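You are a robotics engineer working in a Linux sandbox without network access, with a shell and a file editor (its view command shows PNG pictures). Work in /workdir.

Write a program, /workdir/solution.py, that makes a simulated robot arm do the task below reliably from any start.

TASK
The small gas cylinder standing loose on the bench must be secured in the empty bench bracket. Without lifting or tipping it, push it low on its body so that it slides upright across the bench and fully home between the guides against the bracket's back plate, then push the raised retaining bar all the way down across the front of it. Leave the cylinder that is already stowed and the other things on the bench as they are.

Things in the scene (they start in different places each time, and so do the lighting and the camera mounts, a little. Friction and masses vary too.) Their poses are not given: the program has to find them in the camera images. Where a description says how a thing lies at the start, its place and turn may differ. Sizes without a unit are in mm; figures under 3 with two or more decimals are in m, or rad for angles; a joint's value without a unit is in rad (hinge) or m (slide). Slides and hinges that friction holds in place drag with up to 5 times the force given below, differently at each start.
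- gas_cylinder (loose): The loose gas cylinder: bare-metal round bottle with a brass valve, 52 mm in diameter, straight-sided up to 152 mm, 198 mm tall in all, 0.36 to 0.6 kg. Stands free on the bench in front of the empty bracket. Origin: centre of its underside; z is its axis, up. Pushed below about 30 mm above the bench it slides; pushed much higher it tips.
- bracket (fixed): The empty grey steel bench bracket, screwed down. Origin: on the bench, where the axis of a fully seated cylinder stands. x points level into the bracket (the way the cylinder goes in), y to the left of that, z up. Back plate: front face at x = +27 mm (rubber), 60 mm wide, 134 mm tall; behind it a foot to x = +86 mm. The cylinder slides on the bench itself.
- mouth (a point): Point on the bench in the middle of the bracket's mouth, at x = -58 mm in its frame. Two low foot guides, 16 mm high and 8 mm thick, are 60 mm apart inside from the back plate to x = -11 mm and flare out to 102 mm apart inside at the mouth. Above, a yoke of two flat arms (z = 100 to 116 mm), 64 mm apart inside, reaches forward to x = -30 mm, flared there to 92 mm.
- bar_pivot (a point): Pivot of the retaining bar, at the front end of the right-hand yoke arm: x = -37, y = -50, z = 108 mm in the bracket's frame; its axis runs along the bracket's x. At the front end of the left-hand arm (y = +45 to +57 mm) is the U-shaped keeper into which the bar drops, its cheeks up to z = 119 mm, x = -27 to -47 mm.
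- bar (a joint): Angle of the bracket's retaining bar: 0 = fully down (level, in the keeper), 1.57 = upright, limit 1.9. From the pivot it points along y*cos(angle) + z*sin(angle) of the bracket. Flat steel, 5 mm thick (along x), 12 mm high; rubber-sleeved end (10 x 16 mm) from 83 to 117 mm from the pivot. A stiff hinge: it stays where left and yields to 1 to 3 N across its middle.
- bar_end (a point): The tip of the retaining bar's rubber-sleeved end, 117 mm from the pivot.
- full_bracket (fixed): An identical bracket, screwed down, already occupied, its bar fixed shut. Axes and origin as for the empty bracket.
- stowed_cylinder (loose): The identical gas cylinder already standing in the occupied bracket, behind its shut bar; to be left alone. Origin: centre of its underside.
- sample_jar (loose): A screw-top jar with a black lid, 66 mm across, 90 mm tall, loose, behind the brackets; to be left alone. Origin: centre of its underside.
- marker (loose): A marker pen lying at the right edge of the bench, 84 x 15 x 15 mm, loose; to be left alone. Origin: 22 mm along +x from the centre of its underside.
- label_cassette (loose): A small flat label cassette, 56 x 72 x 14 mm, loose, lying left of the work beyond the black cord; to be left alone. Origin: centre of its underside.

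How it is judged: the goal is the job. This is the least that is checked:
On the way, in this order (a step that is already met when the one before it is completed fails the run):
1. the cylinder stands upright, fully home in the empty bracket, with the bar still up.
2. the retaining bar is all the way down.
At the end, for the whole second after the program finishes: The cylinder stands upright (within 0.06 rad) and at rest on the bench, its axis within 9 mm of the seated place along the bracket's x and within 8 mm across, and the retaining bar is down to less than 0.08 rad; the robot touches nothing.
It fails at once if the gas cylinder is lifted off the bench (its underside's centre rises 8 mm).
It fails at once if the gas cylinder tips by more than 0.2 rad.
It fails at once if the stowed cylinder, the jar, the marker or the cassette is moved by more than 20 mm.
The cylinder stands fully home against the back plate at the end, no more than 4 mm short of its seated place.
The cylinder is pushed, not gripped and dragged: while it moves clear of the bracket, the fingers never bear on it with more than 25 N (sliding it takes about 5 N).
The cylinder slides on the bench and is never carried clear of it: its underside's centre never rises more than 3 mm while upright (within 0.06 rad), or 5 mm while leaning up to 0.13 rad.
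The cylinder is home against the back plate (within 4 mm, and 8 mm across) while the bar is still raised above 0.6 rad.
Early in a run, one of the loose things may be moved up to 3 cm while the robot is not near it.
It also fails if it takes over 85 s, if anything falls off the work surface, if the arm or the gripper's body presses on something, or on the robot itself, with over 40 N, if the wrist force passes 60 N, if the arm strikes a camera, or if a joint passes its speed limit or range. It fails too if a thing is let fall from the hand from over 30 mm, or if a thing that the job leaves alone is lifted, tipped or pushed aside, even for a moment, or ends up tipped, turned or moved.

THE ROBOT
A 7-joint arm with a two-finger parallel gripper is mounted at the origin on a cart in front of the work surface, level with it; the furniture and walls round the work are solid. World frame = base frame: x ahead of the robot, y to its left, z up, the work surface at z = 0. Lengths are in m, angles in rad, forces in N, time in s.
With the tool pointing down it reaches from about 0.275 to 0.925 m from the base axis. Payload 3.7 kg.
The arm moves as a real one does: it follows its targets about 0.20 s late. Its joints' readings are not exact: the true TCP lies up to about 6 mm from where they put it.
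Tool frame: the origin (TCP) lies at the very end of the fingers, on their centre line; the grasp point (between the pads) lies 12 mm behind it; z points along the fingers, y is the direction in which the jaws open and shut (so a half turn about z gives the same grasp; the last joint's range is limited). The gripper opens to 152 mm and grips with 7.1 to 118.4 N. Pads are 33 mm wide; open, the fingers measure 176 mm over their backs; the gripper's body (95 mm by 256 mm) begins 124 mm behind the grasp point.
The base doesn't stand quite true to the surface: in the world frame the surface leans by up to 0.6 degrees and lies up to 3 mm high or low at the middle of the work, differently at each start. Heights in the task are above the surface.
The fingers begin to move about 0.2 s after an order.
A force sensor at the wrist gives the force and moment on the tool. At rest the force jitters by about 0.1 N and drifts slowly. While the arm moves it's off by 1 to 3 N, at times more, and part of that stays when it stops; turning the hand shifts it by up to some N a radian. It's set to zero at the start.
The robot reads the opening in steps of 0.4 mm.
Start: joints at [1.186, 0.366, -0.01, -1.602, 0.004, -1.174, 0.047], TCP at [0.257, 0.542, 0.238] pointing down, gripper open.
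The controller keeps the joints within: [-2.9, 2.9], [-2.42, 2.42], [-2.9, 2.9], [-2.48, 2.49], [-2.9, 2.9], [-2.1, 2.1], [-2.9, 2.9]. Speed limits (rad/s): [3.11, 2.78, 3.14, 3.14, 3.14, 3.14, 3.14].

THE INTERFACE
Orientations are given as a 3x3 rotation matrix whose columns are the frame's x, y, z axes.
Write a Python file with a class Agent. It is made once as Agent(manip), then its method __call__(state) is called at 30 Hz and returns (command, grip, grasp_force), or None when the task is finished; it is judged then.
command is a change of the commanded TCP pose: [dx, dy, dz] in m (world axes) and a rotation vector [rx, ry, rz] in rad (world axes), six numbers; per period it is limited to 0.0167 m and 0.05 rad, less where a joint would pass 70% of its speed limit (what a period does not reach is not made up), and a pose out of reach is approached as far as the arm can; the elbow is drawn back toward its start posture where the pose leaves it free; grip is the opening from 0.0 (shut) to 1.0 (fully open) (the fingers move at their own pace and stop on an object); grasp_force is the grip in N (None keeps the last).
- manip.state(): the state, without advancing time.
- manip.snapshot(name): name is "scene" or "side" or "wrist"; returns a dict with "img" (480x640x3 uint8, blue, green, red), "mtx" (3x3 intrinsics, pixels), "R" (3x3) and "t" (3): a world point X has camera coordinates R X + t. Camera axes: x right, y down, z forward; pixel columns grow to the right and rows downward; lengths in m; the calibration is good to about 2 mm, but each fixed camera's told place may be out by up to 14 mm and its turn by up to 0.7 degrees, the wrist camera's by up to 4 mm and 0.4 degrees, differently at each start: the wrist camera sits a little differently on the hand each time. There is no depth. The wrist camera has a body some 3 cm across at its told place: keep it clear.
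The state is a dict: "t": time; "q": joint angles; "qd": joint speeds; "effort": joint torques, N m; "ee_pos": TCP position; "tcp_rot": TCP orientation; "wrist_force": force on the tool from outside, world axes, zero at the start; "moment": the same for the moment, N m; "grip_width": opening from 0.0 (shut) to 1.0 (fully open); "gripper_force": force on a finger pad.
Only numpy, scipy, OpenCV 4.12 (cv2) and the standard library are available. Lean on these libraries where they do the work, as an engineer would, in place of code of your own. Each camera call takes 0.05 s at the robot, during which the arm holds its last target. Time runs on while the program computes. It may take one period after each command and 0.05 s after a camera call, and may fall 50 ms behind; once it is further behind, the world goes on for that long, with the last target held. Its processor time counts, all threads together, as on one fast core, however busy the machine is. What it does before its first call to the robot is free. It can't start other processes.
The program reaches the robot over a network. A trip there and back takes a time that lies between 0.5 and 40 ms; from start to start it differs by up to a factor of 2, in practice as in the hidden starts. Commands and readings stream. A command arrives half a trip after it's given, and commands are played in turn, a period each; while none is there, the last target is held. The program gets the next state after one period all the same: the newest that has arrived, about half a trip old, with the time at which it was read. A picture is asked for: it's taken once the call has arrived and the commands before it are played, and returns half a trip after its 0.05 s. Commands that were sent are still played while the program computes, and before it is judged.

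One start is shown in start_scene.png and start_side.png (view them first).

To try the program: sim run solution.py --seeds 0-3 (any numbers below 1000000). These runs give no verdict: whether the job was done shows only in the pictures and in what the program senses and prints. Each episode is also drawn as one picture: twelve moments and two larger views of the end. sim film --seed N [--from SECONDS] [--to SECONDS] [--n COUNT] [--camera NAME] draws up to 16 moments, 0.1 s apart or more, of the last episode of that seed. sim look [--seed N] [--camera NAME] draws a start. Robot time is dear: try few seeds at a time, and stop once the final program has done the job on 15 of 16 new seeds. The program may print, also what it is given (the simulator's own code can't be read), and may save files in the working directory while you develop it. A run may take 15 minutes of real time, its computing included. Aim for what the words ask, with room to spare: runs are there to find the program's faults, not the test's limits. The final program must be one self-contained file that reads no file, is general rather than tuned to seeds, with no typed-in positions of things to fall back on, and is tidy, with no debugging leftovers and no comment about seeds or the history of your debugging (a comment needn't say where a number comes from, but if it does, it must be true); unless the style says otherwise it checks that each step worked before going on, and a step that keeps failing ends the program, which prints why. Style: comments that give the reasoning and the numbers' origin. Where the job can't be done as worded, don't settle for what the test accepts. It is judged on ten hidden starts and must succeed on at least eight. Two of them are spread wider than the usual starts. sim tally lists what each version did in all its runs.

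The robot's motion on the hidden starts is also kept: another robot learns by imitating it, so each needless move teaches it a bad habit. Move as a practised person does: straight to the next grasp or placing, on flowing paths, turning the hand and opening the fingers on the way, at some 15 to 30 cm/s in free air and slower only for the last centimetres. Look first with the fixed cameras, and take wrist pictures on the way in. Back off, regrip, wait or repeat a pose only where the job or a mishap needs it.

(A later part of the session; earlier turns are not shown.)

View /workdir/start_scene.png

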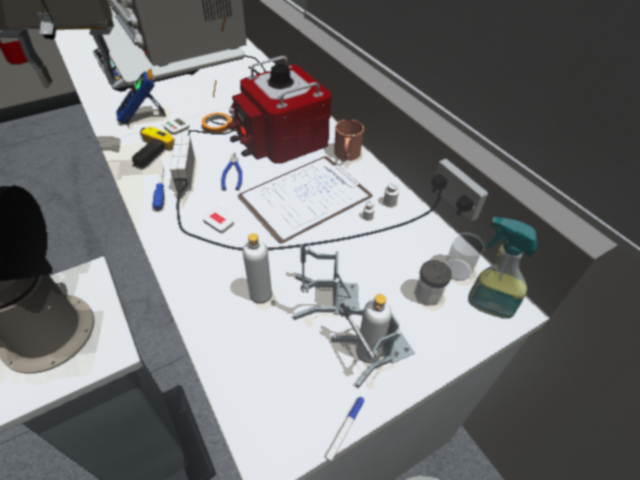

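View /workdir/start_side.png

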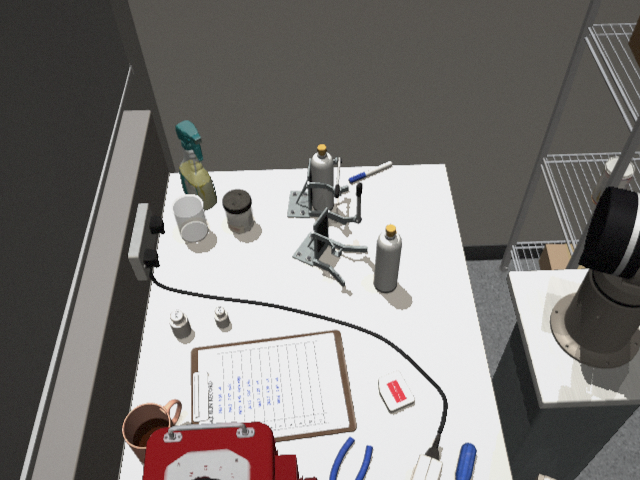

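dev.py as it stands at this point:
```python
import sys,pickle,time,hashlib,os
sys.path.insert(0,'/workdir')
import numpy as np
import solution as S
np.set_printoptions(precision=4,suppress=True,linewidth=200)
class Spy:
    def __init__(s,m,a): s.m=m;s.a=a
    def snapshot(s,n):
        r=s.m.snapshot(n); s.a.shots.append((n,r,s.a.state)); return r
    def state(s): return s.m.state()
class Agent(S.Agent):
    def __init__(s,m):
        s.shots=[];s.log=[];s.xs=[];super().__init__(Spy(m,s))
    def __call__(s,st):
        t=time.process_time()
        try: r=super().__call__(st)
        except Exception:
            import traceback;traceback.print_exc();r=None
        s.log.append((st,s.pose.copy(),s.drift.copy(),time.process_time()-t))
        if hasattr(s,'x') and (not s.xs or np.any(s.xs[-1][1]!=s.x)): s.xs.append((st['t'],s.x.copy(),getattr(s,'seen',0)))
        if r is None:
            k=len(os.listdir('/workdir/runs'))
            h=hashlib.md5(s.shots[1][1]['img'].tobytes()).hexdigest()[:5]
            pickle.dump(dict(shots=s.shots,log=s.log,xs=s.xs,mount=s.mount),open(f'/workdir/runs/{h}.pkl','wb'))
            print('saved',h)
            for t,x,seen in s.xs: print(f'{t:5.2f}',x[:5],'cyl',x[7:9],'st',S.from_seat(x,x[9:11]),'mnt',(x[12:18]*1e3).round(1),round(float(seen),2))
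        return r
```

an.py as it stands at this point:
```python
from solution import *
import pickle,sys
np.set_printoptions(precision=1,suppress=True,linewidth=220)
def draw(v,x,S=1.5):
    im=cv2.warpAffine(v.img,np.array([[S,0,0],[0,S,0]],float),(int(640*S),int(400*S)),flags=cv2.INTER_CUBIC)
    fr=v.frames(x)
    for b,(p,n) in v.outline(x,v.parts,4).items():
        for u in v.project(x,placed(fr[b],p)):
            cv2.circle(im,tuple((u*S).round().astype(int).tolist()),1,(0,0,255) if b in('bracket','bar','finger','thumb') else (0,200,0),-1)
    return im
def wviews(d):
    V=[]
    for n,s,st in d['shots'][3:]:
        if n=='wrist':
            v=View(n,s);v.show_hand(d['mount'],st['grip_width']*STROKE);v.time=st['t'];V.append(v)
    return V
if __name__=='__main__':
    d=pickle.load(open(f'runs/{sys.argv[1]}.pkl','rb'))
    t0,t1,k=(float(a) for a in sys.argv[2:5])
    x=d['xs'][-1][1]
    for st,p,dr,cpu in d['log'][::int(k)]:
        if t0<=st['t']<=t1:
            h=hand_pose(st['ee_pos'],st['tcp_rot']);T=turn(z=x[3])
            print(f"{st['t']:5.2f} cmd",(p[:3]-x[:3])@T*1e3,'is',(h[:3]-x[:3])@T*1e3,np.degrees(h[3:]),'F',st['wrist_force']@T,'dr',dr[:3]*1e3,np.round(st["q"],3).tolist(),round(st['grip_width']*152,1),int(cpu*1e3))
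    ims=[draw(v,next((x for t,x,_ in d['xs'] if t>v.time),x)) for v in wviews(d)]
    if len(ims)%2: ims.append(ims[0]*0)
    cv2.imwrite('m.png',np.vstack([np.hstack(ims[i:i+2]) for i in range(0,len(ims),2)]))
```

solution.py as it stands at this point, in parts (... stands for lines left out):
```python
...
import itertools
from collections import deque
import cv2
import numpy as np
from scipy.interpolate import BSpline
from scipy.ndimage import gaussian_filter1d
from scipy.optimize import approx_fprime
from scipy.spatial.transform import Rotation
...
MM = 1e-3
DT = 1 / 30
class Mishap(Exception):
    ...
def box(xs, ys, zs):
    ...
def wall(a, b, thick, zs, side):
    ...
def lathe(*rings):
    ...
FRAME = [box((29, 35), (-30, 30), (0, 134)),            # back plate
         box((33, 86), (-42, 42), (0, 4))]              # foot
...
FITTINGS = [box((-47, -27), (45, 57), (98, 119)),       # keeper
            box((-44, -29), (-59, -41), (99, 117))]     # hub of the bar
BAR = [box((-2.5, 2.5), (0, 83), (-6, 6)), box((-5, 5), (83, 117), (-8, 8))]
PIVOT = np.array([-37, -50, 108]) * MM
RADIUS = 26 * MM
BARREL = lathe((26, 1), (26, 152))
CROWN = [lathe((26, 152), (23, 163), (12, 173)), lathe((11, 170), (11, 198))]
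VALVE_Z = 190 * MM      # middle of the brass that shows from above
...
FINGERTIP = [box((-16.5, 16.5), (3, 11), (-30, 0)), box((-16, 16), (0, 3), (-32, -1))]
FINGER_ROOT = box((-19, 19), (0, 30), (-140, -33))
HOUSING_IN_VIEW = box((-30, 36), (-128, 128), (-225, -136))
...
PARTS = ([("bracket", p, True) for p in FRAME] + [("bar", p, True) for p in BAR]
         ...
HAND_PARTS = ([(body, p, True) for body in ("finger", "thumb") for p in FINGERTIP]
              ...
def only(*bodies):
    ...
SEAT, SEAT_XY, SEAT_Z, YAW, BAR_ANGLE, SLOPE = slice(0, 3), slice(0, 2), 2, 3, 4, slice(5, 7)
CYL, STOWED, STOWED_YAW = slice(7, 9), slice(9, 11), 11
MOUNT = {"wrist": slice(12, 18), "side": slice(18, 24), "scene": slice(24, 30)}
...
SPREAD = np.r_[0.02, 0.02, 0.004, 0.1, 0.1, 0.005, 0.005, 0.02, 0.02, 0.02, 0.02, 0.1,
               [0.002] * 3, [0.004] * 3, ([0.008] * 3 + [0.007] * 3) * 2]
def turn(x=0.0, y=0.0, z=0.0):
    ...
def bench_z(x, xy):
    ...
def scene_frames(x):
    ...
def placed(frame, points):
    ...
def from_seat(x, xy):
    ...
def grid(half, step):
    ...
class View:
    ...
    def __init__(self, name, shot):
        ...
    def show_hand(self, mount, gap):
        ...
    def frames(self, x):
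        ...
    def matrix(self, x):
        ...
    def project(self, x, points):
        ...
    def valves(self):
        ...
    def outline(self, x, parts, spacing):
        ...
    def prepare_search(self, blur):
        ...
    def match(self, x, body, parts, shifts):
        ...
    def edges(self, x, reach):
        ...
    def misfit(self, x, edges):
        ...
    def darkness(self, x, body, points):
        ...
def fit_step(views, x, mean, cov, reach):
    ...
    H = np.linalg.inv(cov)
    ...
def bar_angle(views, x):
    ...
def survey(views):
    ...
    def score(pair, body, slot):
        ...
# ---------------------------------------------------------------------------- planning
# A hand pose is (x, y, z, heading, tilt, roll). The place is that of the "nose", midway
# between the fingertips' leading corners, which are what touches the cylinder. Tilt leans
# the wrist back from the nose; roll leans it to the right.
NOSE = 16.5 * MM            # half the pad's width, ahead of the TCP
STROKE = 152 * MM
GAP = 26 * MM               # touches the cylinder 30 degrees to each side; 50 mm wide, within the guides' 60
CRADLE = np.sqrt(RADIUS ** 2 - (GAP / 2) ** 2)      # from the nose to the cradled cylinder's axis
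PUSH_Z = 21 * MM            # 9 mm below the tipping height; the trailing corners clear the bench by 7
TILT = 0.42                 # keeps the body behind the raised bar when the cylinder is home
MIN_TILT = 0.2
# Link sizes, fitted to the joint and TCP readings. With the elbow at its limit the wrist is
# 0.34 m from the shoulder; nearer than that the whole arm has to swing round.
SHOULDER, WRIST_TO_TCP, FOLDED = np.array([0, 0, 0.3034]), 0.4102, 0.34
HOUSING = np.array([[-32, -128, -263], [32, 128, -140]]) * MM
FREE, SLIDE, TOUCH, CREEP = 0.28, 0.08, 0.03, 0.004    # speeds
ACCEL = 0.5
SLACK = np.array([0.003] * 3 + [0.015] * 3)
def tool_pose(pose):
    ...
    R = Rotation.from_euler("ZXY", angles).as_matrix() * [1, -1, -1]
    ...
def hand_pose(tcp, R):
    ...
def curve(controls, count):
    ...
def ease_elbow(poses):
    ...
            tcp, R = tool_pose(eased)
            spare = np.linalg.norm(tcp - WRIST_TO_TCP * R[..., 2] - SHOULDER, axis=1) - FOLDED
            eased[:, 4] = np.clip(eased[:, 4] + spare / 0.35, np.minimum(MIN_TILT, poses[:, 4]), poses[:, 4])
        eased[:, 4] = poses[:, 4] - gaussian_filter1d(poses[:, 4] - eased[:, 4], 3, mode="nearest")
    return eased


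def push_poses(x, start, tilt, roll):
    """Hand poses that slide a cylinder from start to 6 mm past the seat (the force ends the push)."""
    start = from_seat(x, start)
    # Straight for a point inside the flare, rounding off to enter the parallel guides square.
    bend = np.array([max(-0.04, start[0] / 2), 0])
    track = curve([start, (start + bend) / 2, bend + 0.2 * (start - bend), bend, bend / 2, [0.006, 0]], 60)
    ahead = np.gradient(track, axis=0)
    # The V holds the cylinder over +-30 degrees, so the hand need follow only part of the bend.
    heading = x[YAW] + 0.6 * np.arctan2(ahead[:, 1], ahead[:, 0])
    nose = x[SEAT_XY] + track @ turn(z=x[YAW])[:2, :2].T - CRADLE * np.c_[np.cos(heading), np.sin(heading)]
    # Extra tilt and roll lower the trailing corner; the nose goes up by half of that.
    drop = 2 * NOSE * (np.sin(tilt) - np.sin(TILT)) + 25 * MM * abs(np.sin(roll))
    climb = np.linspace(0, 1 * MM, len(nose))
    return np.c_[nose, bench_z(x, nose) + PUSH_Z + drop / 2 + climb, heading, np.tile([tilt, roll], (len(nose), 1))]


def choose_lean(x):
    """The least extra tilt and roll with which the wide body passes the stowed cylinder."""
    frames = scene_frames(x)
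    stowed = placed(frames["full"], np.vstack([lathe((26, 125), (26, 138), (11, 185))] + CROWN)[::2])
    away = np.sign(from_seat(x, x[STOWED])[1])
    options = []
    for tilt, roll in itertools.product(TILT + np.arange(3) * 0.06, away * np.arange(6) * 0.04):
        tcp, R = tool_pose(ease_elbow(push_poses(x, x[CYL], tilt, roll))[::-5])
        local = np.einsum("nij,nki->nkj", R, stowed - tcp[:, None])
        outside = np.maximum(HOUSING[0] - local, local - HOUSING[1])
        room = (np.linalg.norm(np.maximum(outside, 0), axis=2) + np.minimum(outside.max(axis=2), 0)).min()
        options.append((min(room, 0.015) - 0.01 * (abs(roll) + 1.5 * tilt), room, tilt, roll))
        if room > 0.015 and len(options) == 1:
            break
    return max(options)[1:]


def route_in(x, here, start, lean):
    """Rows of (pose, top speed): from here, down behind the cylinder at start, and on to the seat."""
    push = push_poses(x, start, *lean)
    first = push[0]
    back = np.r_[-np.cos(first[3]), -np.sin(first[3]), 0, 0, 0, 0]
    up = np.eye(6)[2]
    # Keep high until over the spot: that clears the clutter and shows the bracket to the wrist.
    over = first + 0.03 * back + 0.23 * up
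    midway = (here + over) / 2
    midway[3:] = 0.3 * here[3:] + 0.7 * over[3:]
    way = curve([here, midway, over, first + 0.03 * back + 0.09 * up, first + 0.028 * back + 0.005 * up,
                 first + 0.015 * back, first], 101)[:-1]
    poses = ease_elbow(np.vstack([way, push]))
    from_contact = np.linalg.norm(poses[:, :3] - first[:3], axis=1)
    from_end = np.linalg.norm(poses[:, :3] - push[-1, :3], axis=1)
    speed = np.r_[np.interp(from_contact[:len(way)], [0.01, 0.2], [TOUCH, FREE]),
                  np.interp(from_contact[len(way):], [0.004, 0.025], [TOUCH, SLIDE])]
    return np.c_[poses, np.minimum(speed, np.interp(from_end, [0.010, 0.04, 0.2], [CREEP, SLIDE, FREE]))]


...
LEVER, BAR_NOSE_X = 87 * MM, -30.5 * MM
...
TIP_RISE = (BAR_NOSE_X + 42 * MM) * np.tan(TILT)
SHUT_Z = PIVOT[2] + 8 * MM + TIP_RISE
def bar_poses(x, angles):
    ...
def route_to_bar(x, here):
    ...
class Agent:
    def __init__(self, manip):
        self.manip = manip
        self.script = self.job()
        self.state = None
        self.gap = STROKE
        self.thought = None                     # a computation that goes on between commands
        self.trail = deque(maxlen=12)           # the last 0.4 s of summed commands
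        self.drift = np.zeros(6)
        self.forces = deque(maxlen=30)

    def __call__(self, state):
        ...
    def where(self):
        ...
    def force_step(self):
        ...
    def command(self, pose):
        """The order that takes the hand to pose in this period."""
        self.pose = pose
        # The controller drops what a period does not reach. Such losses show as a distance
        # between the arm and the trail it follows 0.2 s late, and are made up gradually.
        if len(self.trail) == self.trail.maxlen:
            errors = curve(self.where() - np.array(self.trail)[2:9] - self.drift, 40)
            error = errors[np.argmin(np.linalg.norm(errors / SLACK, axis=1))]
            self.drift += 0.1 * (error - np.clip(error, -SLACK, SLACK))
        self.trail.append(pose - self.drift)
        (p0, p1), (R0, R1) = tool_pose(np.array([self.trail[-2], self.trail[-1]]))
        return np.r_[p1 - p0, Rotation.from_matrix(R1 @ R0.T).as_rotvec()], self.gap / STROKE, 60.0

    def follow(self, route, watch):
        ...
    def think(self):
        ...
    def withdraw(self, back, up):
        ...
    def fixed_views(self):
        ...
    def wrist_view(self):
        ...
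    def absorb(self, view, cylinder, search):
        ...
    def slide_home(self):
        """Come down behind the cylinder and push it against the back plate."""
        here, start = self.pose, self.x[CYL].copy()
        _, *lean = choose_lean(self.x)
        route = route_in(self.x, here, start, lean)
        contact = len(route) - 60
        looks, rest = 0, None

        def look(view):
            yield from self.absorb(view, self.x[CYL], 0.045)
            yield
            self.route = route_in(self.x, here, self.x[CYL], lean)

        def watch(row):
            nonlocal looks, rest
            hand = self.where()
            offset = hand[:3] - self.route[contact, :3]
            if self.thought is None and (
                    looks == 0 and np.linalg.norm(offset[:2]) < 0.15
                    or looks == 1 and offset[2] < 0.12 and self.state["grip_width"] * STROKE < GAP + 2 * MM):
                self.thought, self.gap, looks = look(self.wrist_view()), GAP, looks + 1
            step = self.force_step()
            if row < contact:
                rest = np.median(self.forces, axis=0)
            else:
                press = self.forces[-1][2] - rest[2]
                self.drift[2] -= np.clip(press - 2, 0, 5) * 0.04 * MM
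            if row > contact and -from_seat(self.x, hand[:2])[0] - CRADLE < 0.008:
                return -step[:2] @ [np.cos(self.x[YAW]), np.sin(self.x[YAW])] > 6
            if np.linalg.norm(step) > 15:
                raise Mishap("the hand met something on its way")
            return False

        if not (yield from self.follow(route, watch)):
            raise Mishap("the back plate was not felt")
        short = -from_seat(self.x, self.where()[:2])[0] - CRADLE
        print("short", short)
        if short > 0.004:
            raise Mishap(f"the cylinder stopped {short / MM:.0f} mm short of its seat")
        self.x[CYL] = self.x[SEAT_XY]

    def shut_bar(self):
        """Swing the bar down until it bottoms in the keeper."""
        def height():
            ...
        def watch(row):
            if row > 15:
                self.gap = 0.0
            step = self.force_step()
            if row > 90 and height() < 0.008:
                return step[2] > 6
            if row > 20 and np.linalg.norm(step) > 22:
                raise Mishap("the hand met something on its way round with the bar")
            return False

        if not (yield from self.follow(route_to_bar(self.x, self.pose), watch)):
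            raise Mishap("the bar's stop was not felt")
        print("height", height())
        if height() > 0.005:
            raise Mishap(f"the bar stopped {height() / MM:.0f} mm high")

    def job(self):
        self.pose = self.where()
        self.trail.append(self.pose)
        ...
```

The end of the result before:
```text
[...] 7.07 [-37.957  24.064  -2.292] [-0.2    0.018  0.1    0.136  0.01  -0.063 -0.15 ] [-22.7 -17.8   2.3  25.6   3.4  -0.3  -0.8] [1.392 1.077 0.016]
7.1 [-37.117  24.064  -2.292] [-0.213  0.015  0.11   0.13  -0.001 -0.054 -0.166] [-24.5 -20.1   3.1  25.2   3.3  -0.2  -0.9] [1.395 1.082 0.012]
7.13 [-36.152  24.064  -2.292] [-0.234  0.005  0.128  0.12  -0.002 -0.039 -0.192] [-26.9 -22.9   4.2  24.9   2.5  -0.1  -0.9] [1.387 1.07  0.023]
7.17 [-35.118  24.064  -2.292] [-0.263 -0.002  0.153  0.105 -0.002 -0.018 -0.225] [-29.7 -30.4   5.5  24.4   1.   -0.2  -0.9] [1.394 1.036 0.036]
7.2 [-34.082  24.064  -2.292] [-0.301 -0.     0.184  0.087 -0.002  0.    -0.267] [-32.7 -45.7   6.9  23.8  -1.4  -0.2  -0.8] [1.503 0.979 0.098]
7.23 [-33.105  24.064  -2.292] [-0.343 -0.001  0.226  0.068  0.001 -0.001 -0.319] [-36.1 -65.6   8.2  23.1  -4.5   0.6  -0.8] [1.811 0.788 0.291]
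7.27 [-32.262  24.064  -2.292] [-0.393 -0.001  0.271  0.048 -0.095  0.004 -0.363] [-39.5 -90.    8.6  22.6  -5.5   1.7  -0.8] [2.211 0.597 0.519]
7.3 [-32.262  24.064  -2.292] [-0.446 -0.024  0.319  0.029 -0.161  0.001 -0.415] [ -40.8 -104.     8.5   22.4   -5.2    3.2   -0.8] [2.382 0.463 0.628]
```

```bash
cd /workdir; python3 - <<'E'
s=open('solution.py').read()
def rep(a,b):
    global s
    assert s.count(a)==1,(s.count(a),a)
    s=s.replace(a,b)
a=s.index('def push_poses');b=s.index('def choose_lean')
s=s[:a]+'''def push_poses(x, start, tilt, roll):
    """Hand poses that slide a cylinder from start to 7 mm past the seat (the force ends the push)."""
    start = from_seat(x, start)
    # Straight for a point inside the flare, rounding off to enter the parallel guides square.
    bend = np.array([max(-0.035, start[0] / 2), 0])
    track = curve([start, (start + bend) / 2, bend + 0.2 * (start - bend), bend, bend / 2, [0.007, 0]], 60)
    # Turning the hand on the way would reverse the shoulder, whose friction then dips the tips by
    # some 3 mm. The V holds over +-0.52 rad, so one heading serves: within 0.25 rad of the course.
    course = np.arctan2(-start[1], bend[0] - start[0])
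    heading = x[YAW] + np.clip(course - np.clip(course, -0.25, 0.25), -0.2, 0.2)
    nose = x[SEAT_XY] + track @ turn(z=x[YAW])[:2, :2].T - CRADLE * np.array([np.cos(heading), np.sin(heading)])
    # Extra tilt and roll lower the trailing corner; the nose goes up by half of that.
    drop = 2 * NOSE * (np.sin(tilt) - np.sin(TILT)) + 25 * MM * abs(np.sin(roll))
    poses = np.c_[nose, bench_z(x, nose) + PUSH_Z + drop / 2, np.tile([heading, tilt, roll], (len(nose), 1))]
    # Near the base the push starts with less tilt and gains it evenly, to have it all by the bar.
    first_tilt = ease_elbow(poses[:1])[0, 4]
    poses[:, 4] = np.interp(track[:, 0], [start[0], bend[0] / 2], [first_tilt, tilt])
    return poses


'''+s[b:]
rep("ease_elbow(push_poses(x, x[CYL], tilt, roll))[::-5]","push_poses(x, x[CYL], tilt, roll)[::-5]")
rep("[0.01, 0.2], [TOUCH, FREE]","[0.012, 0.15], [TOUCH, FREE]")
rep("[0.010, 0.04, 0.2], [CREEP, SLIDE, FREE]","[0.0105, 0.035, 0.2], [CREEP, SLIDE, FREE]")
rep("np.linalg.norm(offset[:2]) < 0.15","np.linalg.norm(offset[:2]) < 0.19")
rep("offset[2] < 0.12 and","offset[2] < 0.13 and")
a=s.index('            step = self.force_step()\n            if row < contact');b=s.index('        if not (yield from self.follow(route, watch)):')
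s=s[:a]+'''            step = self.force_step()
            if row <= contact:
                rest = np.median(np.array(self.forces)[-12:], axis=0)
                if np.linalg.norm(step) > 12:
                    raise Mishap("the hand met something on its way")
                return False
            load = np.mean(np.array(self.forces)[-2:], axis=0) - rest
            excess = np.clip(load[2] - 1.5, -3, 8)
            self.lift = np.clip(self.lift + excess * (0.04 if excess > 0 else 0.01) * MM, -1 * MM, 5 * MM)
            if -from_seat(self.x, hand[:2])[0] - CRADLE < 0.008:
                against = -step[:2] @ [np.cos(self.x[YAW]), np.sin(self.x[YAW])]
                return against > 6 + np.clip(step[2], 0, 12)
            if np.linalg.norm(load[:2]) > 20:
                raise Mishap("the cylinder met something on its way")
            return False

'''+s[b:]
rep("self.trail.append(pose - self.drift)","self.trail.append(pose - self.drift + self.lift * np.eye(6)[2])")
rep("        self.drift = np.zeros(6)\n","        self.drift, self.lift = np.zeros(6), 0.0\n")
rep('''        self.x[CYL] = self.x[SEAT_XY]
''','''        self.x[CYL] = self.x[SEAT_XY]
        self.pose[2] += self.lift
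        self.lift = 0.0
''')
open('solution.py','w').write(s)
s=open('dev.py').read()
rep("s.drift.copy()","np.r_[s.drift[:2],s.lift]")
rep("if r is None:","if r is None or np.linalg.norm(st['wrist_force'])>35:")
open('dev.py','w').write(s)
E
sed -i 's/np.round(st\["q"\],3)/np.round(st["q"],2)/' an.py
sim run dev.py --seeds 4; python3 an.py f907b 3 20 3
```

```text
seed 4: ran (12.26 s, 0.27 s of it while the program computed)
  peaks (forces smoothed over 0.04 s; joint_speed as a share of its limit): {'wrist_N': 12.13, 'joint_speed': 0.26}
  printed:
    Giving up: the back plate was not felt
    saved f907b
     0.00 [ 0.6374 -0.2754 -0.0007 -0.524   1.35  ] cyl [ 0.5301 -0.1769] st [-0.0243 -0.1411] mnt [0. 0. 0. 0. 0. 0.] 0.0
     3.38 [ 0.6423 -0.2757 -0.001  -0.525   1.35  ] cyl [ 0.5336 -0.1777] st [-0.0244 -0.1409] mnt [ 0.3 -1.   2.1 -2.   3.5 -3.5] 0.66
     4.33 [ 0.6416 -0.2754 -0.002  -0.5173  1.35  ] cyl [ 0.5325 -0.1771] st [-0.0255 -0.1409] mnt [ 0.3 -0.7  2.2 -1.   3.7 -4.6] 0.7
seed 4 drawn, picture: /workdir/pics/film_19_4.png
1 run
 3.17 cmd [-255.    85.6  223.5] is [-294.7  124.1  236. ] [-21.9  21.6   1. ] F [-1.   5.  -0.4] dr [0. 0. 0.] [0.82, -0.07, -0.53, -2.25, -0.41, -0.67, 0.95] 151.9 11
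 3.27 cmd [-235.8   67.8  213.7] is [-279.9  107.3  231.6] [-23.5  22.    0.5] F [-1.9  5.2 -1.3] dr [0. 0. 0.] [0.79, -0.05, -0.56, -2.25, -0.41, -0.65, 0.93] 151.9 9
 3.38 cmd [-218.4   51.6  199. ] is [-267.1   94.9  226.4] [-24.7  22.3   0.3] F [-2.6  7.4 -0.5] dr [0. 0. 0.] [0.75, -0.02, -0.58, -2.25, -0.4, -0.61, 0.9] 151.9 11
 3.48 cmd [-204.2   39.6  177.7] is [-251.8   79.9  217.9] [-26.5  22.6   0.3] F [-2.2  5.5 -1.6] dr [0. 0. 0.] [0.71, 0.02, -0.6, -2.25, -0.37, -0.57, 0.86] 138.2 0
 3.58 cmd [-196.8   34.   151.8] is [-234.1   65.   206.9] [-28.3  23.1   0.4] F [-2.1  5.5 -0.3] dr [0. 0. 0.] [0.65, 0.07, -0.61, -2.25, -0.34, -0.5, 0.81] 116.6 1
 3.67 cmd [-194.9   33.   128.4] is [-214.    52.3  193.6] [-29.9  24.    0.5] F [-1.2  5.  -0.6] dr [0. 0. 0.] [0.58, 0.12, -0.61, -2.26, -0.29, -0.43, 0.75] 94.2 0
 3.77 cmd [-194.4   33.1  108.9] is [-201.4   40.8  173. ] [-31.1  24.4   0.4] F [-1.1  4.8 -0.7] dr [0. 0. 0.] [0.51, 0.18, -0.6, -2.27, -0.25, -0.34, 0.7] 71.8 0
 3.88 cmd [-194.    33.1   92.5] is [-195.8   35.3  149.6] [-31.6  24.5   0.3] F [-2.3  5.6 -3.1] dr [0. 0. 0.] [0.45, 0.24, -0.57, -2.29, -0.22, -0.27, 0.67] 49.1 1
 3.98 cmd [-193.5   33.1   78.8] is [-193.3   33.1  128.5] [-31.7  24.5   0.2] F [-1.8  4.7 -2.2] dr [0. 0. 0.] [0.41, 0.28, -0.55, -2.32, -0.2, -0.2, 0.65] 30.3 1
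 4.16 cmd [-193.    33.    67.2] is [-191.5   32.1   97.3] [-31.7  24.6   0.1] F [-2.   4.8 -2.8] dr [0. 0. 0.] [0.36, 0.35, -0.51, -2.35, -0.16, -0.09, 0.62] 26.0 2
 4.26 cmd [-192.2   33.    57.3] is [-191.5   31.7   86.1] [-31.7  24.5   0.1] F [-2.2  5.4 -2.9] dr [0. 0. 0.] [0.34, 0.38, -0.49, -2.36, -0.15, -0.06, 0.61] 26.0 9
 4.36 cmd [-191.4   33.    49. ] is [-190.8   32.8   77.8] [-31.6  24.6   0.1] F [-2.3  6.1 -1.4] dr [0. 0. 0.] [0.33, 0.4, -0.48, -2.37, -0.14, -0.03, 0.6] 26.0 0
 4.46 cmd [-190.6   33.    41.7] is [-190.8   33.9   67.6] [-31.5  24.5   0.1] F [-2.1  5.8 -2.1] dr [0. 0. 0.] [0.31, 0.42, -0.47, -2.37, -0.12, -0.0, 0.59] 26.0 0
 4.56 cmd [-189.3   33.    35.5] is [-191.    33.9   57.1] [-31.4  24.3   0. ] F [-2.7  6.7 -2.6] dr [0. 0. 0.] [0.3, 0.45, -0.45, -2.38, -0.1, 0.03, 0.57] 26.0 0
 4.66 cmd [-187.3   33.    30.5] is [-190.7   33.6   48.1] [-31.5  24.2  -0.1] F [-1.6  6.6 -2.2] dr [0. 0. 0.] [0.28, 0.47, -0.44, -2.38, -0.09, 0.05, 0.56] 26.0 0
 4.76 cmd [-184.4   32.9   26.8] is [-189.9   33.4   40.9] [-31.5  24.1  -0.1] F [-1.8  5.8 -1.3] dr [0. 0. 0.] [0.27, 0.49, -0.43, -2.38, -0.07, 0.07, 0.55] 26.0 0
 4.86 cmd [-181.1   32.8   24.6] is [-188.4   33.3   35. ] [-31.5  24.1  -0.1] F [-2.   6.5 -0.9] dr [0. 0. 0.] [0.26, 0.5, -0.42, -2.38, -0.06, 0.08, 0.54] 26.0 0
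 4.96 cmd [-177.9   32.7   23.4] is [-187.6   32.5   29.9] [-31.5  24.   -0.1] F [-2.5  6.  -1.7] dr [0. 0. 0.] [0.25, 0.51, -0.41, -2.38, -0.05, 0.09, 0.52] 26.0 0
 5.06 cmd [-174.9   32.6   22.9] is [-187.7   30.8   25.6] [-31.6  23.8  -0.2] F [-2.8  6.3 -2.2] dr [0. 0. 0.] [0.23, 0.52, -0.4, -2.38, -0.04, 0.1, 0.51] 26.0 1
 5.16 cmd [-172.    32.5   22.5] is [-184.8   30.5   23.7] [-31.6  23.8  -0.2] F [-2.7  6.  -2.1] dr [-0.2  0.   0. ] [0.22, 0.52, -0.39, -2.38, -0.03, 0.1, 0.5] 26.0 0
 5.26 cmd [-169.    32.4   22.4] is [-179.1   31.8   23.8] [-31.6  24.   -0.1] F [-1.7  5.7 -1.6] dr [-0.2  0.   0. ] [0.21, 0.52, -0.38, -2.37, -0.02, 0.1, 0.48] 26.0 1
 5.36 cmd [-166.    32.3   22.3] is [-173.7   33.    24.2] [-31.5  24.3  -0. ] F [-2.9  6.1 -1.7] dr [-0.2  0.   0. ] [0.21, 0.53, -0.38, -2.36, -0.01, 0.1, 0.47] 26.0 0
 5.46 cmd [-163.    31.4   22.3] is [-169.    33.8   24.6] [-31.5  24.5   0.1] F [-1.7  6.  -1.6] dr [-0.2  0.  -0. ] [0.2, 0.53, -0.37, -2.35, -0.0, 0.1, 0.46] 26.0 0
 5.56 cmd [-159.6   30.4   22.3] is [-166.5   33.4   24.2] [-31.5  24.3   0. ] F [-2.4  6.2 -1.9] dr [-0.2  0.  -0.1] [0.19, 0.53, -0.37, -2.35, 0.01, 0.09, 0.45] 26.0 0
 5.66 cmd [-155.7   29.3   22.3] is [-164.    32.7   23.8] [-31.5  24.3  -0. ] F [-4.   7.  -1.4] dr [-0.2  0.  -0.1] [0.18, 0.53, -0.36, -2.34, 0.01, 0.09, 0.44] 26.0 0
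 5.76 cmd [-151.    27.9   22.2] is [-162.1   31.6   23.1] [-31.5  24.1  -0.1] F [-8.   7.7  2.4] dr [-0.2  0.   0.1] [0.17, 0.53, -0.35, -2.34, 0.02, 0.08, 0.43] 26.0 0
 5.86 cmd [-145.    26.2   22.2] is [-158.6   30.7   23. ] [-31.5  24.1  -0.1] F [-7.6  6.9  1.8] dr [-0.2  0.   0.4] [0.16, 0.53, -0.35, -2.33, 0.02, 0.07, 0.41] 26.0 1
 5.96 cmd [-137.8   24.1   22.1] is [-154.2   29.4   23.1] [-31.5  24.1  -0.1] F [-7.3  7.2  1. ] dr [-0.2  0.   0.6] [0.15, 0.53, -0.34, -2.32, 0.03, 0.07, 0.4] 26.0 0
 6.06 cmd [-130.1   21.8   22.1] is [-148.8   27.9   23.2] [-31.5  24.1  -0.1] F [-6.   7.5 -1. ] dr [-0.2  0.   0.7] [0.13, 0.53, -0.33, -2.31, 0.03, 0.06, 0.39] 26.0 0
 6.16 cmd [-122.4   19.6   22. ] is [-142.    26.1   23.5] [-31.5  24.1  -0.1] F [-4.8  6.5 -3. ] dr [-0.2  0.   0.7] [0.11, 0.53, -0.33, -2.3, 0.03, 0.06, 0.38] 26.0 0
 6.26 cmd [-114.7   17.4   21.9] is [-134.4   23.9   23.7] [-31.5  24.1  -0.1] F [-4.6  6.6 -2.5] dr [-0.2  0.   0.6] [0.09, 0.53, -0.32, -2.29, 0.03, 0.05, 0.37] 26.0 0
 6.36 cmd [-107.    15.1   21.9] is [-126.7   21.5   23.7] [-31.6  24.1  -0.1] F [-5.1  6.1 -2.8] dr [-0.2  0.   0.5] [0.07, 0.54, -0.31, -2.27, 0.03, 0.04, 0.36] 26.0 0
 6.46 cmd [-99.4  12.9  21.8] is [-119.1   19.2   23.6] [-31.6  24.1  -0.1] F [-4.9  6.2 -3.1] dr [-0.2  0.   0.5] [0.05, 0.54, -0.3, -2.26, 0.03, 0.03, 0.35] 26.0 1
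 6.56 cmd [-91.7  10.7  21.8] is [-111.5   16.9   23.5] [-31.6  24.1  -0.1] F [-4.6  7.  -2.3] dr [-0.2  0.   0.4] [0.03, 0.54, -0.29, -2.24, 0.03, 0.02, 0.33] 26.0 0
 6.66 cmd [-84.    8.4  21.7] is [-103.8   14.7   23.4] [-31.6  24.1  -0.1] F [-4.9  6.2 -2.2] dr [-0.2  0.   0.4] [0.01, 0.55, -0.28, -2.23, 0.03, 0.01, 0.32] 26.0 0
 6.76 cmd [-76.3   6.2  21.7] is [-96.2  12.5  23.2] [-31.6  24.1  -0.1] F [-5.3  7.  -2.6] dr [-0.2  0.   0.3] [-0.01, 0.55, -0.27, -2.21, 0.03, 0.01, 0.31] 26.0 0
 6.86 cmd [-68.6   4.1  21.6] is [-88.5  10.3  23.2] [-31.6  24.1  -0.1] F [-5.2  6.7 -2.1] dr [-0.2  0.   0.2] [-0.02, 0.55, -0.26, -2.2, 0.03, -0.0, 0.3] 26.0 0
 6.96 cmd [-60.8   2.4  21.5] is [-80.8   8.2  23.1] [-31.6  24.1  -0.1] F [-4.6  6.7 -1.4] dr [-0.2  0.   0.2] [-0.04, 0.56, -0.25, -2.19, 0.03, -0.01, 0.29] 26.0 1
 7.06 cmd [-52.9   1.4  21.5] is [-73.1   6.1  22.9] [-31.6  24.1  -0.1] F [-5.1  6.4 -1.3] dr [-0.2  0.   0.2] [-0.06, 0.56, -0.24, -2.17, 0.03, -0.02, 0.28] 26.0 1
 7.16 cmd [-45.2   1.   21.4] is [-65.3   4.2  22.9] [-31.6  24.1  -0.1] F [-5.1  6.2 -1.7] dr [-0.2  0.   0.1] [-0.07, 0.57, -0.23, -2.15, 0.03, -0.03, 0.27] 26.0 1
 7.26 cmd [-39.5   0.8  21.4] is [-57.4   2.7  22.8] [-31.5  24.1  -0.1] F [-5.4  6.4 -1.3] dr [-0.2  0.   0.1] [-0.09, 0.57, -0.23, -2.14, 0.03, -0.04, 0.27] 26.0 0
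 7.36 cmd [-35.4   0.8  21.3] is [-49.7   1.8  22.7] [-31.5  24.1  -0.1] F [-4.9  6.1 -1.3] dr [-0.2  0.   0.1] [-0.1, 0.58, -0.22, -2.12, 0.03, -0.05, 0.26] 26.0 0
 7.46 cmd [-32.4   0.8  21.3] is [-43.2   1.4  22.5] [-31.5  24.1  -0.1] F [-5.7  6.3 -0.5] dr [-0.2  0.   0.1] [-0.11, 0.58, -0.22, -2.11, 0.03, -0.06, 0.25] 26.0 0
 7.56 cmd [-30.2   0.8  21.3] is [-38.3   1.3  22.4] [-31.5  24.1  -0.1] F [-5.8  6.2 -0.2] dr [-0.2  0.   0.1] [-0.11, 0.59, -0.21, -2.1, 0.04, -0.06, 0.25] 26.0 0
 7.66 cmd [-28.7   0.8  21.3] is [-34.6   1.3  22.3] [-31.5  24.1  -0.1] F [-5.8  6.4 -0.2] dr [-0.2  0.   0.1] [-0.12, 0.59, -0.21, -2.09, 0.04, -0.07, 0.24] 26.0 0
 7.76 cmd [-27.6   0.7  21.2] is [-31.8   1.3  22.4] [-31.5  24.1  -0.1] F [-5.   6.  -1.2] dr [-0.2  0.   0.1] [-0.12, 0.59, -0.21, -2.08, 0.04, -0.07, 0.24] 26.0 0
 7.86 cmd [-26.7   0.7  21.2] is [-29.8   1.4  22.4] [-31.5  24.1  -0.1] F [-5.3  6.2 -1.1] dr [-0.2  0.   0.1] [-0.12, 0.59, -0.21, -2.08, 0.05, -0.08, 0.23] 26.0 0
 7.96 cmd [-26.1   0.7  21.2] is [-28.3   1.4  22.4] [-31.5  24.1  -0.1] F [-5.8  6.2 -1.2] dr [-0.2  0.   0.1] [-0.12, 0.6, -0.21, -2.07, 0.05, -0.08, 0.23] 26.0 1
 8.06 cmd [-25.6   0.7  21.2] is [-27.2   1.4  22.4] [-31.5  24.1  -0.1] F [-5.3  6.2 -1.4] dr [-0.2  0.   0. ] [-0.12, 0.6, -0.21, -2.07, 0.05, -0.08, 0.23] 26.0 0
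 8.16 cmd [-25.2   0.7  21.2] is [-26.4   1.4  22.4] [-31.5  24.1  -0.1] F [-5.4  5.9 -1.2] dr [-0.2  0.   0. ] [-0.12, 0.6, -0.21, -2.07, 0.06, -0.08, 0.22] 26.0 0
 8.26 cmd [-24.8   0.7  21.2] is [-25.8   1.5  22.3] [-31.5  24.1  -0.1] F [-5.8  6.2 -0.8] dr [-0.2  0.  -0. ] [-0.12, 0.6, -0.21, -2.07, 0.06, -0.08, 0.22] 26.0 0
 8.36 cmd [-24.4   0.7  21.2] is [-25.4   1.6  22.3] [-31.5  24.1  -0.1] F [-6.3  5.9 -0.5] dr [-0.2  0.  -0. ] [-0.12, 0.6, -0.21, -2.06, 0.06, -0.08, 0.22] 26.0 0
 8.46 cmd [-24.    0.7  21.2] is [-25.    1.7  22.2] [-31.5  24.1  -0.1] F [-6.4  5.3 -0.1] dr [-0.2  0.   0. ] [-0.12, 0.6, -0.21, -2.06, 0.06, -0.08, 0.21] 26.0 0
 8.56 cmd [-23.6   0.7  21.2] is [-24.6   1.9  22.2] [-31.5  24.1  -0. ] F [-6.2  5.3 -0.3] dr [-0.2  0.   0. ] [-0.12, 0.6, -0.21, -2.06, 0.07, -0.08, 0.21] 26.0 0
 8.66 cmd [-23.2   0.7  21.2] is [-24.1   2.1  22.1] [-31.5  24.1  -0. ] F [-6.   5.1  0. ] dr [-0.2  0.   0.1] [-0.12, 0.6, -0.21, -2.06, 0.07, -0.09, 0.21] 26.0 1
 8.76 cmd [-22.8   0.7  21.2] is [-23.7   2.3  22.1] [-31.5  24.1  -0. ] F [-6.   4.9 -0.3] dr [-0.2  0.   0.1] [-0.12, 0.6, -0.21, -2.06, 0.07, -0.09, 0.21] 26.0 0
 8.86 cmd [-22.4   0.7  21.2] is [-23.4   2.5  22.1] [-31.5  24.1  -0. ] F [-5.9  4.6 -0.3] dr [-0.2  0.   0.1] [-0.12, 0.6, -0.21, -2.06, 0.07, -0.09, 0.2] 26.0 0
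 8.96 cmd [-22.    0.7  21.2] is [-23.    2.6  22.1] [-31.5  24.1  -0. ] F [-5.8  4.8 -0.1] dr [-0.2  0.   0.2] [-0.12, 0.6, -0.21, -2.06, 0.08, -0.09, 0.2] 26.0 1
 9.06 cmd [-21.6   0.7  21.2] is [-22.5   2.8  22.1] [-31.4  24.1  -0. ] F [-6.1  4.7 -0.1] dr [-0.2  0.   0.2] [-0.12, 0.6, -0.21, -2.05, 0.08, -0.09, 0.2] 26.0 2
 9.16 cmd [-21.2   0.7  21.2] is [-22.2   3.   22.1] [-31.4  24.1  -0. ] F [-6.1  4.6 -0.1] dr [-0.2  0.   0.3] [-0.12, 0.6, -0.21, -2.05, 0.08, -0.09, 0.2] 26.0 0
 9.26 cmd [-20.8   0.7  21.2] is [-21.8   3.1  22. ] [-31.4  24.1   0. ] F [-5.9  4.6  0.2] dr [-0.2  0.   0.3] [-0.12, 0.6, -0.21, -2.05, 0.08, -0.09, 0.19] 26.0 1
 9.36 cmd [-20.4   0.7  21.2] is [-21.4   3.2  22.1] [-31.4  24.1  -0. ] F [-5.6  5.8 -0.5] dr [-0.2  0.   0.4] [-0.12, 0.6, -0.21, -2.05, 0.09, -0.09, 0.19] 26.0 0
 9.46 cmd [-20.    0.7  21.2] is [-20.7   2.6  22.4] [-31.5  24.1  -0. ] F [-4.9  5.9 -1.6] dr [-0.2  0.   0.4] [-0.12, 0.6, -0.21, -2.05, 0.09, -0.09, 0.19] 26.0 1
 9.56 cmd [-19.6   0.7  21.2] is [-20.3   2.3  22.5] [-31.5  24.2  -0. ] F [-4.7  6.1 -1.9] dr [-0.2  0.   0.3] [-0.12, 0.6, -0.21, -2.05, 0.09, -0.09, 0.19] 26.0 0
 9.66 cmd [-19.2   0.7  21.2] is [-20.    2.   22.6] [-31.5  24.2  -0.1] F [-4.4  6.3 -1.9] dr [-0.2  0.   0.3] [-0.12, 0.6, -0.21, -2.05, 0.09, -0.09, 0.19] 26.0 1
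 9.76 cmd [-18.8   0.7  21.2] is [-19.7   1.9  22.5] [-31.5  24.1  -0.1] F [-5.2  6.3 -2.1] dr [-0.2  0.   0.2] [-0.12, 0.6, -0.21, -2.05, 0.09, -0.09, 0.18] 26.0 0
 9.86 cmd [-18.4   0.7  21.2] is [-19.6   1.9  22.4] [-31.5  24.1  -0.1] F [-5.9  6.5 -1.1] dr [-0.2  0.   0.2] [-0.12, 0.61, -0.21, -2.05, 0.09, -0.1, 0.18] 26.0 0
 9.96 cmd [-18.    0.7  21.2] is [-19.4   1.9  22.3] [-31.5  24.1  -0.1] F [-7.3  6.8 -0.3] dr [-0.2  0.   0.2] [-0.12, 0.61, -0.21, -2.04, 0.1, -0.1, 0.18] 26.0 0
10.06 cmd [-17.6   0.7  21.2] is [-19.2   1.6  22.1] [-31.5  24.1  -0.1] F [-9.   8.7  0.5] dr [-0.2  0.   0.3] [-0.12, 0.61, -0.21, -2.04, 0.1, -0.1, 0.18] 26.0 1
10.16 cmd [-17.2   0.7  21.2] is [-19.    1.5  22. ] [-31.5  24.   -0.1] F [-10.1   9.    1.7] dr [-0.2  0.   0.5] [-0.12, 0.61, -0.21, -2.04, 0.1, -0.1, 0.18] 26.0 1
10.26 cmd [-16.8   0.7  21.1] is [-18.9   1.5  21.9] [-31.5  24.   -0.1] F [-11.    8.5   2.3] dr [-0.2  0.   0.8] [-0.12, 0.61, -0.21, -2.04, 0.1, -0.1, 0.18] 26.0 0
10.36 cmd [-16.4   0.7  21.1] is [-18.8   1.6  21.8] [-31.5  24.   -0.1] F [-11.5   8.4   2.3] dr [-0.2  0.   1.1] [-0.12, 0.61, -0.21, -2.04, 0.1, -0.1, 0.17] 26.0 0
10.46 cmd [-16.    0.7  21.1] is [-18.7   1.6  21.9] [-31.5  23.9  -0.1] F [-12.3   7.8   2.3] dr [-0.2  0.   1.4] [-0.12, 0.61, -0.21, -2.04, 0.1, -0.1, 0.17] 26.0 1
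10.56 cmd [-15.6   0.7  21.1] is [-18.7   1.7  21.9] [-31.5  23.9  -0.1] F [-12.2   7.4   1.9] dr [-0.2  0.   1.8] [-0.12, 0.61, -0.21, -2.04, 0.1, -0.1, 0.17] 26.0 0
10.66 cmd [-15.5   0.7  21.1] is [-18.7   1.5  22. ] [-31.5  23.8  -0.1] F [-12.9   9.    1. ] dr [-0.2  0.   2. ] [-0.12, 0.61, -0.21, -2.04, 0.11, -0.11, 0.17] 26.0 0
10.76 cmd [-15.5   0.7  21.1] is [-18.6   1.4  22. ] [-31.5  23.8  -0.1] F [-13.3   9.2   0.7] dr [-0.2  0.   2.1] [-0.12, 0.61, -0.22, -2.04, 0.11, -0.11, 0.17] 26.0 1
10.86 cmd [-15.5   0.7  21.1] is [-18.6   1.4  22.1] [-31.5  23.8  -0.1] F [-13.5   9.5   0.3] dr [-0.2  0.   2.2] [-0.12, 0.61, -0.22, -2.04, 0.11, -0.11, 0.17] 26.0 0
```

```bash
cd /workdir; python3 - <<'E'
s=open('solution.py').read()
def rep(a,b):
    global s
    assert s.count(a)==1,(s.count(a),a)
    s=s.replace(a,b)
rep("CRADLE = np.sqrt(RADIUS ** 2 - (GAP / 2) ** 2) ","CRADLE = np.sqrt(RADIUS ** 2 - (GAP / 2) ** 2) - 1 * MM")
rep("[0.007, 0]], 60)","[0.014, 0]], 60)")
rep("[0.0105, 0.035, 0.2], [CREEP, SLIDE, FREE]","[0.017, 0.035, 0.2], [0.018, SLIDE, FREE]")
rep("looks, rest = 0, None","looks, rest, sliding = 0, None, deque(maxlen=15)")
rep('''            if -from_seat(self.x, hand[:2])[0] - CRADLE < 0.008:
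                against = -step[:2] @ [np.cos(self.x[YAW]), np.sin(self.x[YAW])]
                return against > 6 + np.clip(step[2], 0, 12)
''','''            if -from_seat(self.x, hand[:2])[0] - CRADLE < 0.008:
                extra = load - np.median(sliding, axis=0)
                return -extra[:2] @ [np.cos(self.x[YAW]), np.sin(self.x[YAW])] > 6 + np.clip(0.7 * extra[2], 0, 8)
            sliding.append(load)
''')
rep('''        self.x[CYL] = self.x[SEAT_XY]
''','''        self.x[SEAT_XY] -= short * turn(z=self.x[YAW])[:2, 0]
        self.x[CYL] = self.x[SEAT_XY]
''')
open('solution.py','w').write(s)
E
sim run dev.py --seeds 4; python3 an.py f907b 7.2 20 3
```

```text
seed 4: ran (10.6 s, 0.31 s of it while the program computed)
  peaks (forces smoothed over 0.04 s; joint_speed as a share of its limit): {'wrist_N': 27.08, 'joint_speed': 0.28}
  printed:
    short -0.0029024869439643573
    Giving up: the hand met something on its way round with the bar
    saved f907b
     0.00 [ 0.6374 -0.2754 -0.0007 -0.524   1.35  ] cyl [ 0.5301 -0.1769] st [-0.0243 -0.1411] mnt [0. 0. 0. 0. 0. 0.] 0.0
     3.45 [ 0.6425 -0.2762 -0.0015 -0.5285  1.35  ] cyl [ 0.5336 -0.1779] st [-0.0239 -0.1409] mnt [ 0.2 -1.   2.1 -2.1  3.8 -3.6] 0.65
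     4.40 [ 0.6416 -0.2762 -0.002  -0.5241  1.35  ] cyl [ 0.5325 -0.1775] st [-0.0251 -0.1408] mnt [ 0.3 -0.6  2.2 -0.5  3.3 -5. ] 0.71
     8.37 [ 0.6441 -0.2777 -0.002  -0.5241  1.35  ] cyl [ 0.6441 -0.2777] st [-0.028  -0.1408] mnt [ 0.3 -0.6  2.2 -0.5  3.3 -5. ] 0.71
seed 4 drawn, picture: /workdir/pics/film_20_4.png
1 run
 7.20 cmd [-47.2   0.8  22.4] is [-67.7   3.3  23.4] [-31.6  24.1  -4.7] F [-5.5  6.4 -1.5] dr [0.2 0.6 0.1] [0.09, 0.63, -0.38, -2.12, -0.04, -0.06, 0.4] 26.0 1
 7.30 cmd [-39.7   0.7  22.3] is [-59.8   1.8  23.4] [-31.6  24.1  -4.7] F [-4.7  6.7 -1. ] dr [0.2 0.6 0. ] [0.07, 0.63, -0.37, -2.11, -0.04, -0.06, 0.39] 26.0 1
 7.40 cmd [-34.4   0.6  22.3] is [-52.    0.8  23.2] [-31.6  24.1  -4.7] F [-5.5  6.1 -1.2] dr [0.2 0.6 0. ] [0.06, 0.63, -0.36, -2.09, -0.04, -0.07, 0.38] 26.0 0
 7.50 cmd [-30.6   0.6  22.3] is [-44.3   0.5  23.1] [-31.6  24.1  -4.7] F [-5.7  5.8 -1. ] dr [0.2 0.6 0. ] [0.05, 0.64, -0.35, -2.07, -0.04, -0.08, 0.37] 26.0 1
 7.60 cmd [-28.    0.6  22.2] is [-38.    0.4  23. ] [-31.6  24.1  -4.7] F [-5.5  6.3 -0.3] dr [0.2 0.6 0. ] [0.04, 0.64, -0.35, -2.06, -0.03, -0.09, 0.36] 26.0 0
 7.70 cmd [-26.1   0.6  22.2] is [-33.4   0.4  22.9] [-31.6  24.1  -4.7] F [-5.5  6.3 -0.5] dr [0.2 0.6 0. ] [0.03, 0.65, -0.35, -2.05, -0.03, -0.1, 0.36] 26.0 1
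 7.80 cmd [-24.3   0.6  22.2] is [-30.    0.4  22.9] [-31.6  24.1  -4.7] F [-5.4  6.2 -0.9] dr [0.2 0.6 0. ] [0.03, 0.65, -0.34, -2.04, -0.03, -0.1, 0.35] 26.0 0
 7.90 cmd [-22.5   0.6  22.2] is [-27.5   0.4  22.9] [-31.6  24.1  -4.7] F [-5.4  6.5 -1.3] dr [0.2 0.6 0. ] [0.03, 0.65, -0.34, -2.04, -0.02, -0.11, 0.35] 26.0 0
 8.00 cmd [-20.7   0.6  22.2] is [-25.4   0.5  23. ] [-31.6  24.1  -4.7] F [-6.   6.2 -1.2] dr [ 0.2  0.6 -0. ] [0.02, 0.65, -0.34, -2.03, -0.02, -0.11, 0.34] 26.0 0
 8.10 cmd [-18.9   0.6  22.1] is [-23.5   0.5  23. ] [-31.6  24.1  -4.7] F [-5.6  5.7 -1.5] dr [ 0.2  0.6 -0. ] [0.02, 0.65, -0.34, -2.03, -0.02, -0.11, 0.34] 26.0 1
 8.20 cmd [-17.1   0.6  22.1] is [-22.4   0.4  22.6] [-31.6  24.1  -4.7] F [-10.8   7.2   2.7] dr [0.2 0.6 0.1] [0.02, 0.66, -0.34, -2.02, -0.01, -0.12, 0.33] 26.0 0
 8.30 cmd [-15.3   0.6  22.1] is [-21.9   0.2  22.1] [-31.6  23.9  -4.7] F [-16.8   8.6   8.4] dr [0.2 0.6 0.8] [0.02, 0.66, -0.34, -2.02, -0.01, -0.12, 0.33] 26.0 2
 8.40 cmd [-16.2   0.6  24.1] is [-21.4   0.   21.6] [-31.6  23.8  -4.7] F [-22.1   8.9  12.3] dr [0.2 0.6 0. ] [0.02, 0.66, -0.34, -2.01, -0.01, -0.12, 0.33] 26.0 0
 8.50 cmd [-21.8   0.6  27.2] is [-21.   -0.1  21.5] [-31.6  23.6  -4.8] F [-25.4   9.4  13.4] dr [0.2 0.6 0. ] [0.02, 0.66, -0.34, -2.01, -0.01, -0.13, 0.32] 26.0 0
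 8.60 cmd [-28.3   0.5  33.7] is [-21.   -0.1  21.5] [-31.6  23.6  -4.8] F [-22.4   7.8  13.7] dr [0.1 0.6 0. ] [0.02, 0.66, -0.34, -2.01, -0.0, -0.13, 0.32] 26.0 1
 8.70 cmd [-34.4   0.   43.5] is [-21.1   0.1  21.4] [-31.6  23.6  -4.7] F [-17.    5.5   6.8] dr [0.1 0.6 0. ] [0.02, 0.66, -0.34, -2.01, 0.0, -0.13, 0.32] 26.0 0
 8.80 cmd [-40.3  -1.   56.4] is [-22.3   0.8  24.6] [-31.6  23.7  -4.7] F [-3.2  5.2 -5.5] dr [0.1 0.6 0. ] [0.02, 0.65, -0.34, -2.01, 0.0, -0.13, 0.31] 26.0 0
 8.90 cmd [-45.8  -3.   72.4] is [-25.8   0.4  34.4] [-31.6  24.   -4.6] F [-1.5  7.1 -2.6] dr [0.1 0.6 0. ] [0.03, 0.63, -0.35, -2.02, 0.0, -0.14, 0.31] 26.0 0
 9.00 cmd [-51.   -6.7  91.5] is [-33.2  -1.2  48.1] [-31.6  24.1  -4.6] F [-1.9  6.  -2.8] dr [0.1 0.6 0. ] [0.04, 0.6, -0.36, -2.03, 0.0, -0.16, 0.31] 26.0 0
 9.10 cmd [-55.9 -13.4 113.6] is [-39.9  -2.4  64.2] [-31.7  24.2  -4.4] F [-2.   6.1 -1.3] dr [0.1 0.6 0. ] [0.05, 0.57, -0.38, -2.04, 0.0, -0.18, 0.31] 26.0 0
 9.20 cmd [-59.7 -23.4 135.4] is [-45.6  -4.   81.9] [-31.8  24.2  -4. ] F [-2.9  6.7 -1.5] dr [0.1 0.6 0. ] [0.06, 0.53, -0.38, -2.04, 0.0, -0.21, 0.3] 26.0 0
```

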